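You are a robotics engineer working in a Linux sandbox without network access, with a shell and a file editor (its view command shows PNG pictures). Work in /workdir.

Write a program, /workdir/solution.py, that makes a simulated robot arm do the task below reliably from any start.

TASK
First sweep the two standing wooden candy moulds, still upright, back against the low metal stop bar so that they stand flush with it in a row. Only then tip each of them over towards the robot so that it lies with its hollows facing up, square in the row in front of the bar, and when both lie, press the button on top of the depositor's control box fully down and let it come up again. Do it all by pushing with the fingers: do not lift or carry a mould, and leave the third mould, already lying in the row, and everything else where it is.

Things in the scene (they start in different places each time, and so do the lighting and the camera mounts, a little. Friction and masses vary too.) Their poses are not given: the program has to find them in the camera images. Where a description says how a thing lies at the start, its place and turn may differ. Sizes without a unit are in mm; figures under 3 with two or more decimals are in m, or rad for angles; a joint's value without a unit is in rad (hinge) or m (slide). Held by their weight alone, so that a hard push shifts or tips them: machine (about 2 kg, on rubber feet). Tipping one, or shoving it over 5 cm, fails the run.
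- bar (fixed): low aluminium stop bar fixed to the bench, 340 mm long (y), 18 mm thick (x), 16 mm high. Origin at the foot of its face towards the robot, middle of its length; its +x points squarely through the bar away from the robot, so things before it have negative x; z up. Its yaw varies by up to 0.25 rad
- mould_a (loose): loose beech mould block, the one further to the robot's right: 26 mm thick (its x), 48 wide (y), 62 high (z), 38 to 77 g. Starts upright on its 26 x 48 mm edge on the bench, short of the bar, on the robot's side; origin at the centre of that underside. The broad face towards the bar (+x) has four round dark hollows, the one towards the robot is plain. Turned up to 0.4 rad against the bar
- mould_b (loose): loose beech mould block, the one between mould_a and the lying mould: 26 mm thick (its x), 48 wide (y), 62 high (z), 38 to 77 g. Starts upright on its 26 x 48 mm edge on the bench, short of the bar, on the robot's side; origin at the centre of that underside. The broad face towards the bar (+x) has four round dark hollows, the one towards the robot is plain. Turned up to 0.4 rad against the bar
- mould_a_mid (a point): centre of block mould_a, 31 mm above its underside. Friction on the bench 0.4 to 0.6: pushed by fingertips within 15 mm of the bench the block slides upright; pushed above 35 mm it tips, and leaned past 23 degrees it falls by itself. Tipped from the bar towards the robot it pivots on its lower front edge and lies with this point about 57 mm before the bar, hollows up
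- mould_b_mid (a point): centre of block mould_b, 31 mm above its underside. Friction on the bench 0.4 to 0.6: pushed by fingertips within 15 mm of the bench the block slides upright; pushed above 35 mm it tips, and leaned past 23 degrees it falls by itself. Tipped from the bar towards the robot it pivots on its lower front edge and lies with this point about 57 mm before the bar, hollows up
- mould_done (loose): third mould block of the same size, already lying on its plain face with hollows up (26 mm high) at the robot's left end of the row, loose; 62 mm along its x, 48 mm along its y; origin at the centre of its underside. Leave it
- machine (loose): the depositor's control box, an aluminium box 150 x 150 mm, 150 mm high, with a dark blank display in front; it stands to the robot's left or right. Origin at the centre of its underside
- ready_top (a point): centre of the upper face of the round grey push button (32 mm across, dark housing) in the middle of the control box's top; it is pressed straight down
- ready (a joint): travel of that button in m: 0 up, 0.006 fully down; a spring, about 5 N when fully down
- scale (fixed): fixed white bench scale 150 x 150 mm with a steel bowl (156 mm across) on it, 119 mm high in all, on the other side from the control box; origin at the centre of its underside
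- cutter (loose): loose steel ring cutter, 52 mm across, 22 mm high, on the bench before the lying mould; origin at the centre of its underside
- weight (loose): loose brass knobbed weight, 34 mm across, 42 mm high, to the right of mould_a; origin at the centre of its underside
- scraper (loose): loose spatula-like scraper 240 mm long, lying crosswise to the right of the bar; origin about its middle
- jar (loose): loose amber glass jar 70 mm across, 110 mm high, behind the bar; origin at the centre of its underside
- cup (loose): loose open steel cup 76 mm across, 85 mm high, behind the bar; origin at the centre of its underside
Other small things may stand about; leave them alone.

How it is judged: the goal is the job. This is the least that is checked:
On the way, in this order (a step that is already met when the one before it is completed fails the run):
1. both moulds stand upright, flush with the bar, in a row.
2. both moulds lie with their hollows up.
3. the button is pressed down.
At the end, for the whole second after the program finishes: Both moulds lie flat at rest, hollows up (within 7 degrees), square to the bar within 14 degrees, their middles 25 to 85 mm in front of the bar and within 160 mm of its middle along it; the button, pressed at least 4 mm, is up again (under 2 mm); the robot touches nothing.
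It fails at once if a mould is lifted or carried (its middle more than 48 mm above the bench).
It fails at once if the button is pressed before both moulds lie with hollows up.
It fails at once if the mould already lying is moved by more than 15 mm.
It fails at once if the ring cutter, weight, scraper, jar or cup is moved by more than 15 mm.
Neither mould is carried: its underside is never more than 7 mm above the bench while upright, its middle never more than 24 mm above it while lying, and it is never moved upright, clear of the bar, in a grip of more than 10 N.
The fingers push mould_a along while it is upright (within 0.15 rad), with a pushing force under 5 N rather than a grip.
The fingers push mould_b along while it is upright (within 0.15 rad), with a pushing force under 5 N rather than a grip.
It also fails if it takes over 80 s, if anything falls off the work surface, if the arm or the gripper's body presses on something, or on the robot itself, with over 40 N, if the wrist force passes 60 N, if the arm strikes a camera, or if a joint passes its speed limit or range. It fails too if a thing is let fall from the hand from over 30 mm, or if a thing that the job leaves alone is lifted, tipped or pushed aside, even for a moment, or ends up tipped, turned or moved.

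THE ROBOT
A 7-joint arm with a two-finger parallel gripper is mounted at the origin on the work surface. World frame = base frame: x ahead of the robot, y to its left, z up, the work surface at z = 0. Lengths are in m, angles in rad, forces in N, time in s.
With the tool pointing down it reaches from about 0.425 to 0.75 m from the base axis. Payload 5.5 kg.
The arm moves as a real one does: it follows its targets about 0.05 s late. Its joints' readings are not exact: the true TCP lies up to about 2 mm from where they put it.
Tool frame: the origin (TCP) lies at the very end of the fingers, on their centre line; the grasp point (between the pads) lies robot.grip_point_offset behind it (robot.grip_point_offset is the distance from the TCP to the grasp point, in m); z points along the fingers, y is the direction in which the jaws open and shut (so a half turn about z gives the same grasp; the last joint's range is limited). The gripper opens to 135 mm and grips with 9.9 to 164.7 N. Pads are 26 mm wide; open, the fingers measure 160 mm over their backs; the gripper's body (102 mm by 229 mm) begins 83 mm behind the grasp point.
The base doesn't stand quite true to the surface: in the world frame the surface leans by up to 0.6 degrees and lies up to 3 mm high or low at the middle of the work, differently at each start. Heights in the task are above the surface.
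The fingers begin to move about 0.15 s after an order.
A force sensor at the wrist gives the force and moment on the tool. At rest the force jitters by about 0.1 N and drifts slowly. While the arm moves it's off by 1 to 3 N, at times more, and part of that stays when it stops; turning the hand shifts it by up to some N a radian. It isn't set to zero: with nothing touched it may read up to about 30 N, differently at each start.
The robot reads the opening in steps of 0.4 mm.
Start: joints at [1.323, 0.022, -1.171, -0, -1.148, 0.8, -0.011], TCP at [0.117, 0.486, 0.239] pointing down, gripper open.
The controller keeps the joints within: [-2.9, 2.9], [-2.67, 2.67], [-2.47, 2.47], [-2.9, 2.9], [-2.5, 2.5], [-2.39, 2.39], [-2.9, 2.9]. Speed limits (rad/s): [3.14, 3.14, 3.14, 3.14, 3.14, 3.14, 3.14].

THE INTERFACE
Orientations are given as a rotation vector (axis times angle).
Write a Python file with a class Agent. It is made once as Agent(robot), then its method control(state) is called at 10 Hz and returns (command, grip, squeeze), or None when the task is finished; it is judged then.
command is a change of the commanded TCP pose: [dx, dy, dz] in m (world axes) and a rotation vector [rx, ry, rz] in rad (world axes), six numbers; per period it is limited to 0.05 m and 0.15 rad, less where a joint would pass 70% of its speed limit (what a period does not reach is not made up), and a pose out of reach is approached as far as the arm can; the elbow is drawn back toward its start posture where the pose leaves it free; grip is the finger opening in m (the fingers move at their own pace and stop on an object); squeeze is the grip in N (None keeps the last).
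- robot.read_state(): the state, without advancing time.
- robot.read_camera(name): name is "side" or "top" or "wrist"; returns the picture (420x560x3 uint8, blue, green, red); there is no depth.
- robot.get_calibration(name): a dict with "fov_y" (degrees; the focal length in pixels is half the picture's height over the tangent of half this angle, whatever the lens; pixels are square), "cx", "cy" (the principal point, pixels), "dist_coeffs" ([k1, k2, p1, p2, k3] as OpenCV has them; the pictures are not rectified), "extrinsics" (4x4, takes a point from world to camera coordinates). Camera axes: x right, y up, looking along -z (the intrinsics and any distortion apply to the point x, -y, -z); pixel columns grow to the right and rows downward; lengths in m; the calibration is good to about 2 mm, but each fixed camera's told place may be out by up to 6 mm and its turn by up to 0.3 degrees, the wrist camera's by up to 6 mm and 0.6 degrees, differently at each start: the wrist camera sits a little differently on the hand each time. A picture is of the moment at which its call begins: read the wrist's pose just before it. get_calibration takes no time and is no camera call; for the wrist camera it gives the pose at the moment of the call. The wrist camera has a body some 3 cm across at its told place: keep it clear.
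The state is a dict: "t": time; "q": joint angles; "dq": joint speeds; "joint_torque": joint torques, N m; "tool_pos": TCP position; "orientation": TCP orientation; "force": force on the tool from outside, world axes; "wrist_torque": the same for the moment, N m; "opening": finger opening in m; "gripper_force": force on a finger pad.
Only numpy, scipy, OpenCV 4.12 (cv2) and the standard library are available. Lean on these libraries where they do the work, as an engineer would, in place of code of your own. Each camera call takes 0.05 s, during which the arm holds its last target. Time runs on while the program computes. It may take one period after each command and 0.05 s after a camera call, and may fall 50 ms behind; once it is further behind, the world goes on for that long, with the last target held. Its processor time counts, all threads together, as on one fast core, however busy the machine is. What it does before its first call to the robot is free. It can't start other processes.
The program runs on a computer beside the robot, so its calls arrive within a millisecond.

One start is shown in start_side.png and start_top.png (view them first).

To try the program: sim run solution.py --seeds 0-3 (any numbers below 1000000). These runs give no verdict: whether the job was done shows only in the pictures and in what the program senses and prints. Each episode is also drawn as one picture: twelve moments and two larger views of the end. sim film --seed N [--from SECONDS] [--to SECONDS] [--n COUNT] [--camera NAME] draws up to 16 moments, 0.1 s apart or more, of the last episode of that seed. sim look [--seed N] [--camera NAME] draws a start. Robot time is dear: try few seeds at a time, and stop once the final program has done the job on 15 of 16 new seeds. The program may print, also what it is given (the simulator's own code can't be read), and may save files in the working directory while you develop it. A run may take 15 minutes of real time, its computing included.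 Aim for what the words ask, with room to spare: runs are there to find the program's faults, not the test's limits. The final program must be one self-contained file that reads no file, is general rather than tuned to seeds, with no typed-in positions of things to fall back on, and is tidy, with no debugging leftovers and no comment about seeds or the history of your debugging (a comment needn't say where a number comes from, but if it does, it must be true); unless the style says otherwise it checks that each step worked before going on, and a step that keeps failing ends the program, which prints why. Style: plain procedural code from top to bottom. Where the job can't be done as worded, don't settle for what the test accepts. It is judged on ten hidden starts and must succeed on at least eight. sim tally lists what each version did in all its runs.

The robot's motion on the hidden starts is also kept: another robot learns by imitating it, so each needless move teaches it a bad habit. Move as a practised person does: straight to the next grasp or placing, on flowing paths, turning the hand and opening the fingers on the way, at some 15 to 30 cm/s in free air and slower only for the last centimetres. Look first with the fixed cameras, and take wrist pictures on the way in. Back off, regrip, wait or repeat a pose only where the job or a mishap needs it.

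View /workdir/start_side.png

View /workdir/start_top.png

```bash
cd /workdir; ls -la; sim --help; sim run --help; sim look --help; sim film --help; nproc; python3 -V
```

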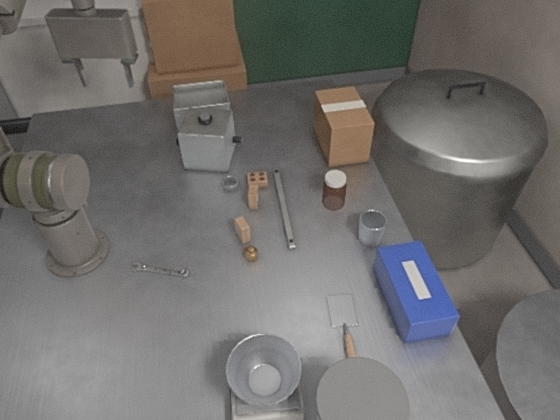

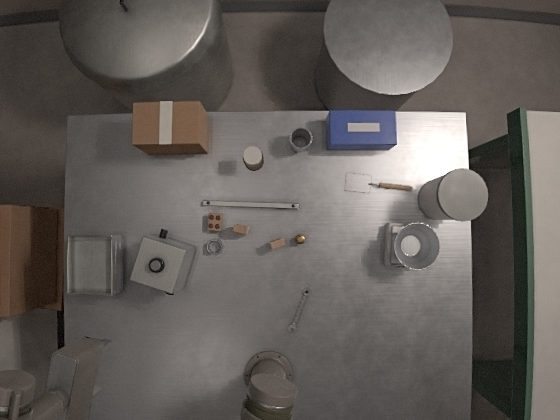

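```text
total 616
drwxr-xr-x  3 agent agent   4096 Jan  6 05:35 .
drwxr-xr-x 23 root  root    4096 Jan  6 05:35 ..
drwxr-xr-x  2 agent agent   4096 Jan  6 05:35 pics
-rw-r--r--  1 agent agent 325302 Jan  1  1970 start_side.png
-rw-r--r--  1 agent agent 287470 Jan  1  1970 start_top.png
usage: sim [-h] {run,look,film,tally} ...

positional arguments:
  {run,look,film,tally}

options:
  -h, --help            show this help message and exit
usage: sim run [-h] [--seeds SEEDS] [--film] program

positional arguments:
  program

options:
  -h, --help     show this help message and exit
  --seeds SEEDS
  --film
usage: sim look [-h] [--seed SEED] [--camera CAMERA]

options:
  -h, --help       show this help message and exit
  --seed SEED
  --camera CAMERA
usage: sim film [-h] [--seed SEED] [--from START] [--to STOP] [--n N]
                [--camera CAMERA]

options:
  -h, --help       show this help message and exit
  --seed SEED
  --from START
  --to STOP
  --n N
  --camera CAMERA
4
Python 3.13.15
```

```bash
cd /workdir; mkdir -p d; cat > probe.py <<'E'
import numpy as np, cv2, pickle, os, time
class Agent:
    def __init__(s, robot):
        s.r=robot
        D={}
        for n in ['side','top','wrist']:
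            D[n]=(robot.read_camera(n),robot.get_calibration(n))
        D['state']=robot.read_state()
        k=len([f for f in os.listdir('/workdir/d') if f.startswith('p')])
        pickle.dump(D,open('/workdir/d/p%d.pkl'%k,'wb'))
        if k==0:
            print(D['state'],robot.grip_point_offset, dir(robot))
            for n in ['side','top','wrist']: print(n,D[n][1])
    def control(s,st): return None
E
sim run probe.py --seeds 0-1; ls d pics; sim look --seed 2 --camera top; sim tally
```

```text
seed 0: ran (1.45 s)
  peaks (forces smoothed over 0.04 s; joint_speed as a share of its limit): {'wrist_N': 0.05, 'joint_speed': 0.0}
  printed:
    {'t': 0.15, 'q': array([ 1.32260398e+00,  2.29796965e-02, -1.17157481e+00,  7.69103769e-05,
           -1.14814979e+00,  8.00199261e-01, -1.13993509e-02]), 'dq': array([-5.90470244e-04,  2.17422167e-04, -5.53579242e-04, -3.24231462e-04,
            6.53966891e-04, -5.49097999e-05, -3.65714904e-04]), 'joint_torque': array([-2.92357508e-02, -5.47518949e+01,  3.97393110e+01, -1.72927002e+00,
            4.09473549e+00, -5.61119259e-02,  1.86881199e-02]), 'tool_pos': array([0.11717552, 0.48570434, 0.23795988]), 'orientation': array([ 1.94285798e+00, -2.46740838e+00,  1.16589886e-03]), 'force': array([  4.11474648,   7.73777021, -12.85520371]), 'wrist_torque': array([ 0.33069615, -0.03024403,  0.08345267]), 'gripper_force': 0.0, 'opening': 0.135343} 0.0115 ['IKError', '__class__', '__delattr__', '__dict__', '__dir__', '__doc__', '__eq__', '__format__', '__ge__', '__getattribute__', '__getstate__', '__gt__', '__hash__', '__init__', '__init_subclass__', '__le__', '__lt__', '__module__', '__ne__', '__new__', '__reduce__', '__reduce_ex__', '__repr__', '__setattr__', '__sizeof__', '__str__', '__subclasshook__', '__weakref__', 'get_calibration', 'grip_point_offset', 'read_camera', 'read_state']
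    side {'fov_y': 48.342150400737935, 'cx': 277.4830975442078, 'cy': 205.39753889523524, 'dist_coeffs': array([0.00921661, 0.        , 0.        , 0.        , 0.        ]), 'extrinsics': array([[ 0.97967366, -0.20055588,  0.00410499, -0.58998885],
           [ 0.13777492,  0.68759353,  0.71290477, -0.13544413],
           [-0.14579981, -0.69784846,  0.70124885, -1.30653694],
           [ 0.        ,  0.        ,  0.        ,  1.        ]])}
    top {'fov_y': 61.26806424717904, 'cx': 275.17448547899863, 'cy': 212.49507694367497, 'dist_coeffs': array([-0.08973072,  0.        ,  0.        ,  0.        ,  0.        ]), 'extrinsics': array([[-0.00735568, -0.99996722, -0.00338513, -0.04659341],
           [ 0.99790263, -0.00755813,  0.06429011, -0.59821701],
           [-0.06431359, -0.00290514,  0.99792551, -1.22695674],
           [ 0.        ,  0.        ,  0.        ,  1.        ]])}
    wrist {'fov_y': 69.30040360386879, 'cx': 275.2763267374517, 'cy': 205.5808479694164, 'dist_coeffs': array([-0.05818266,  0.        ,  0.        ,  0.        ,  0.        ]), 'extrinsics': array([[-9.71990174e-01,  2.35021482e-01,  6.32608701e-05,
             5.57975771e-03],
           [-2.25865121e-01, -9.34047284e-01, -2.76659753e-01,
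             5.14904395e-01],
           [-6.49618964e-02, -2.68924850e-01,  9.60967938e-01,
            -3.01386669e-01],
           [ 0.00000000e+00,  0.00000000e+00,  0.00000000e+00,
             1.00000000e+00]])}
seed 1: ran (1.45 s)
  peaks (forces smoothed over 0.04 s; joint_speed as a share of its limit): {'wrist_N': 0.03, 'joint_speed': 0.0}
2 run
d:
p0.pkl
p1.pkl

pics:
picture: /workdir/pics/look_1.png
version 1, probe.py: 2 runs, on seeds 0-1; peak wrist force 0 N, highest fall 0 mm, largest shift of a thing to be left alone 0 mm
The program as it stands hasn't run.
```

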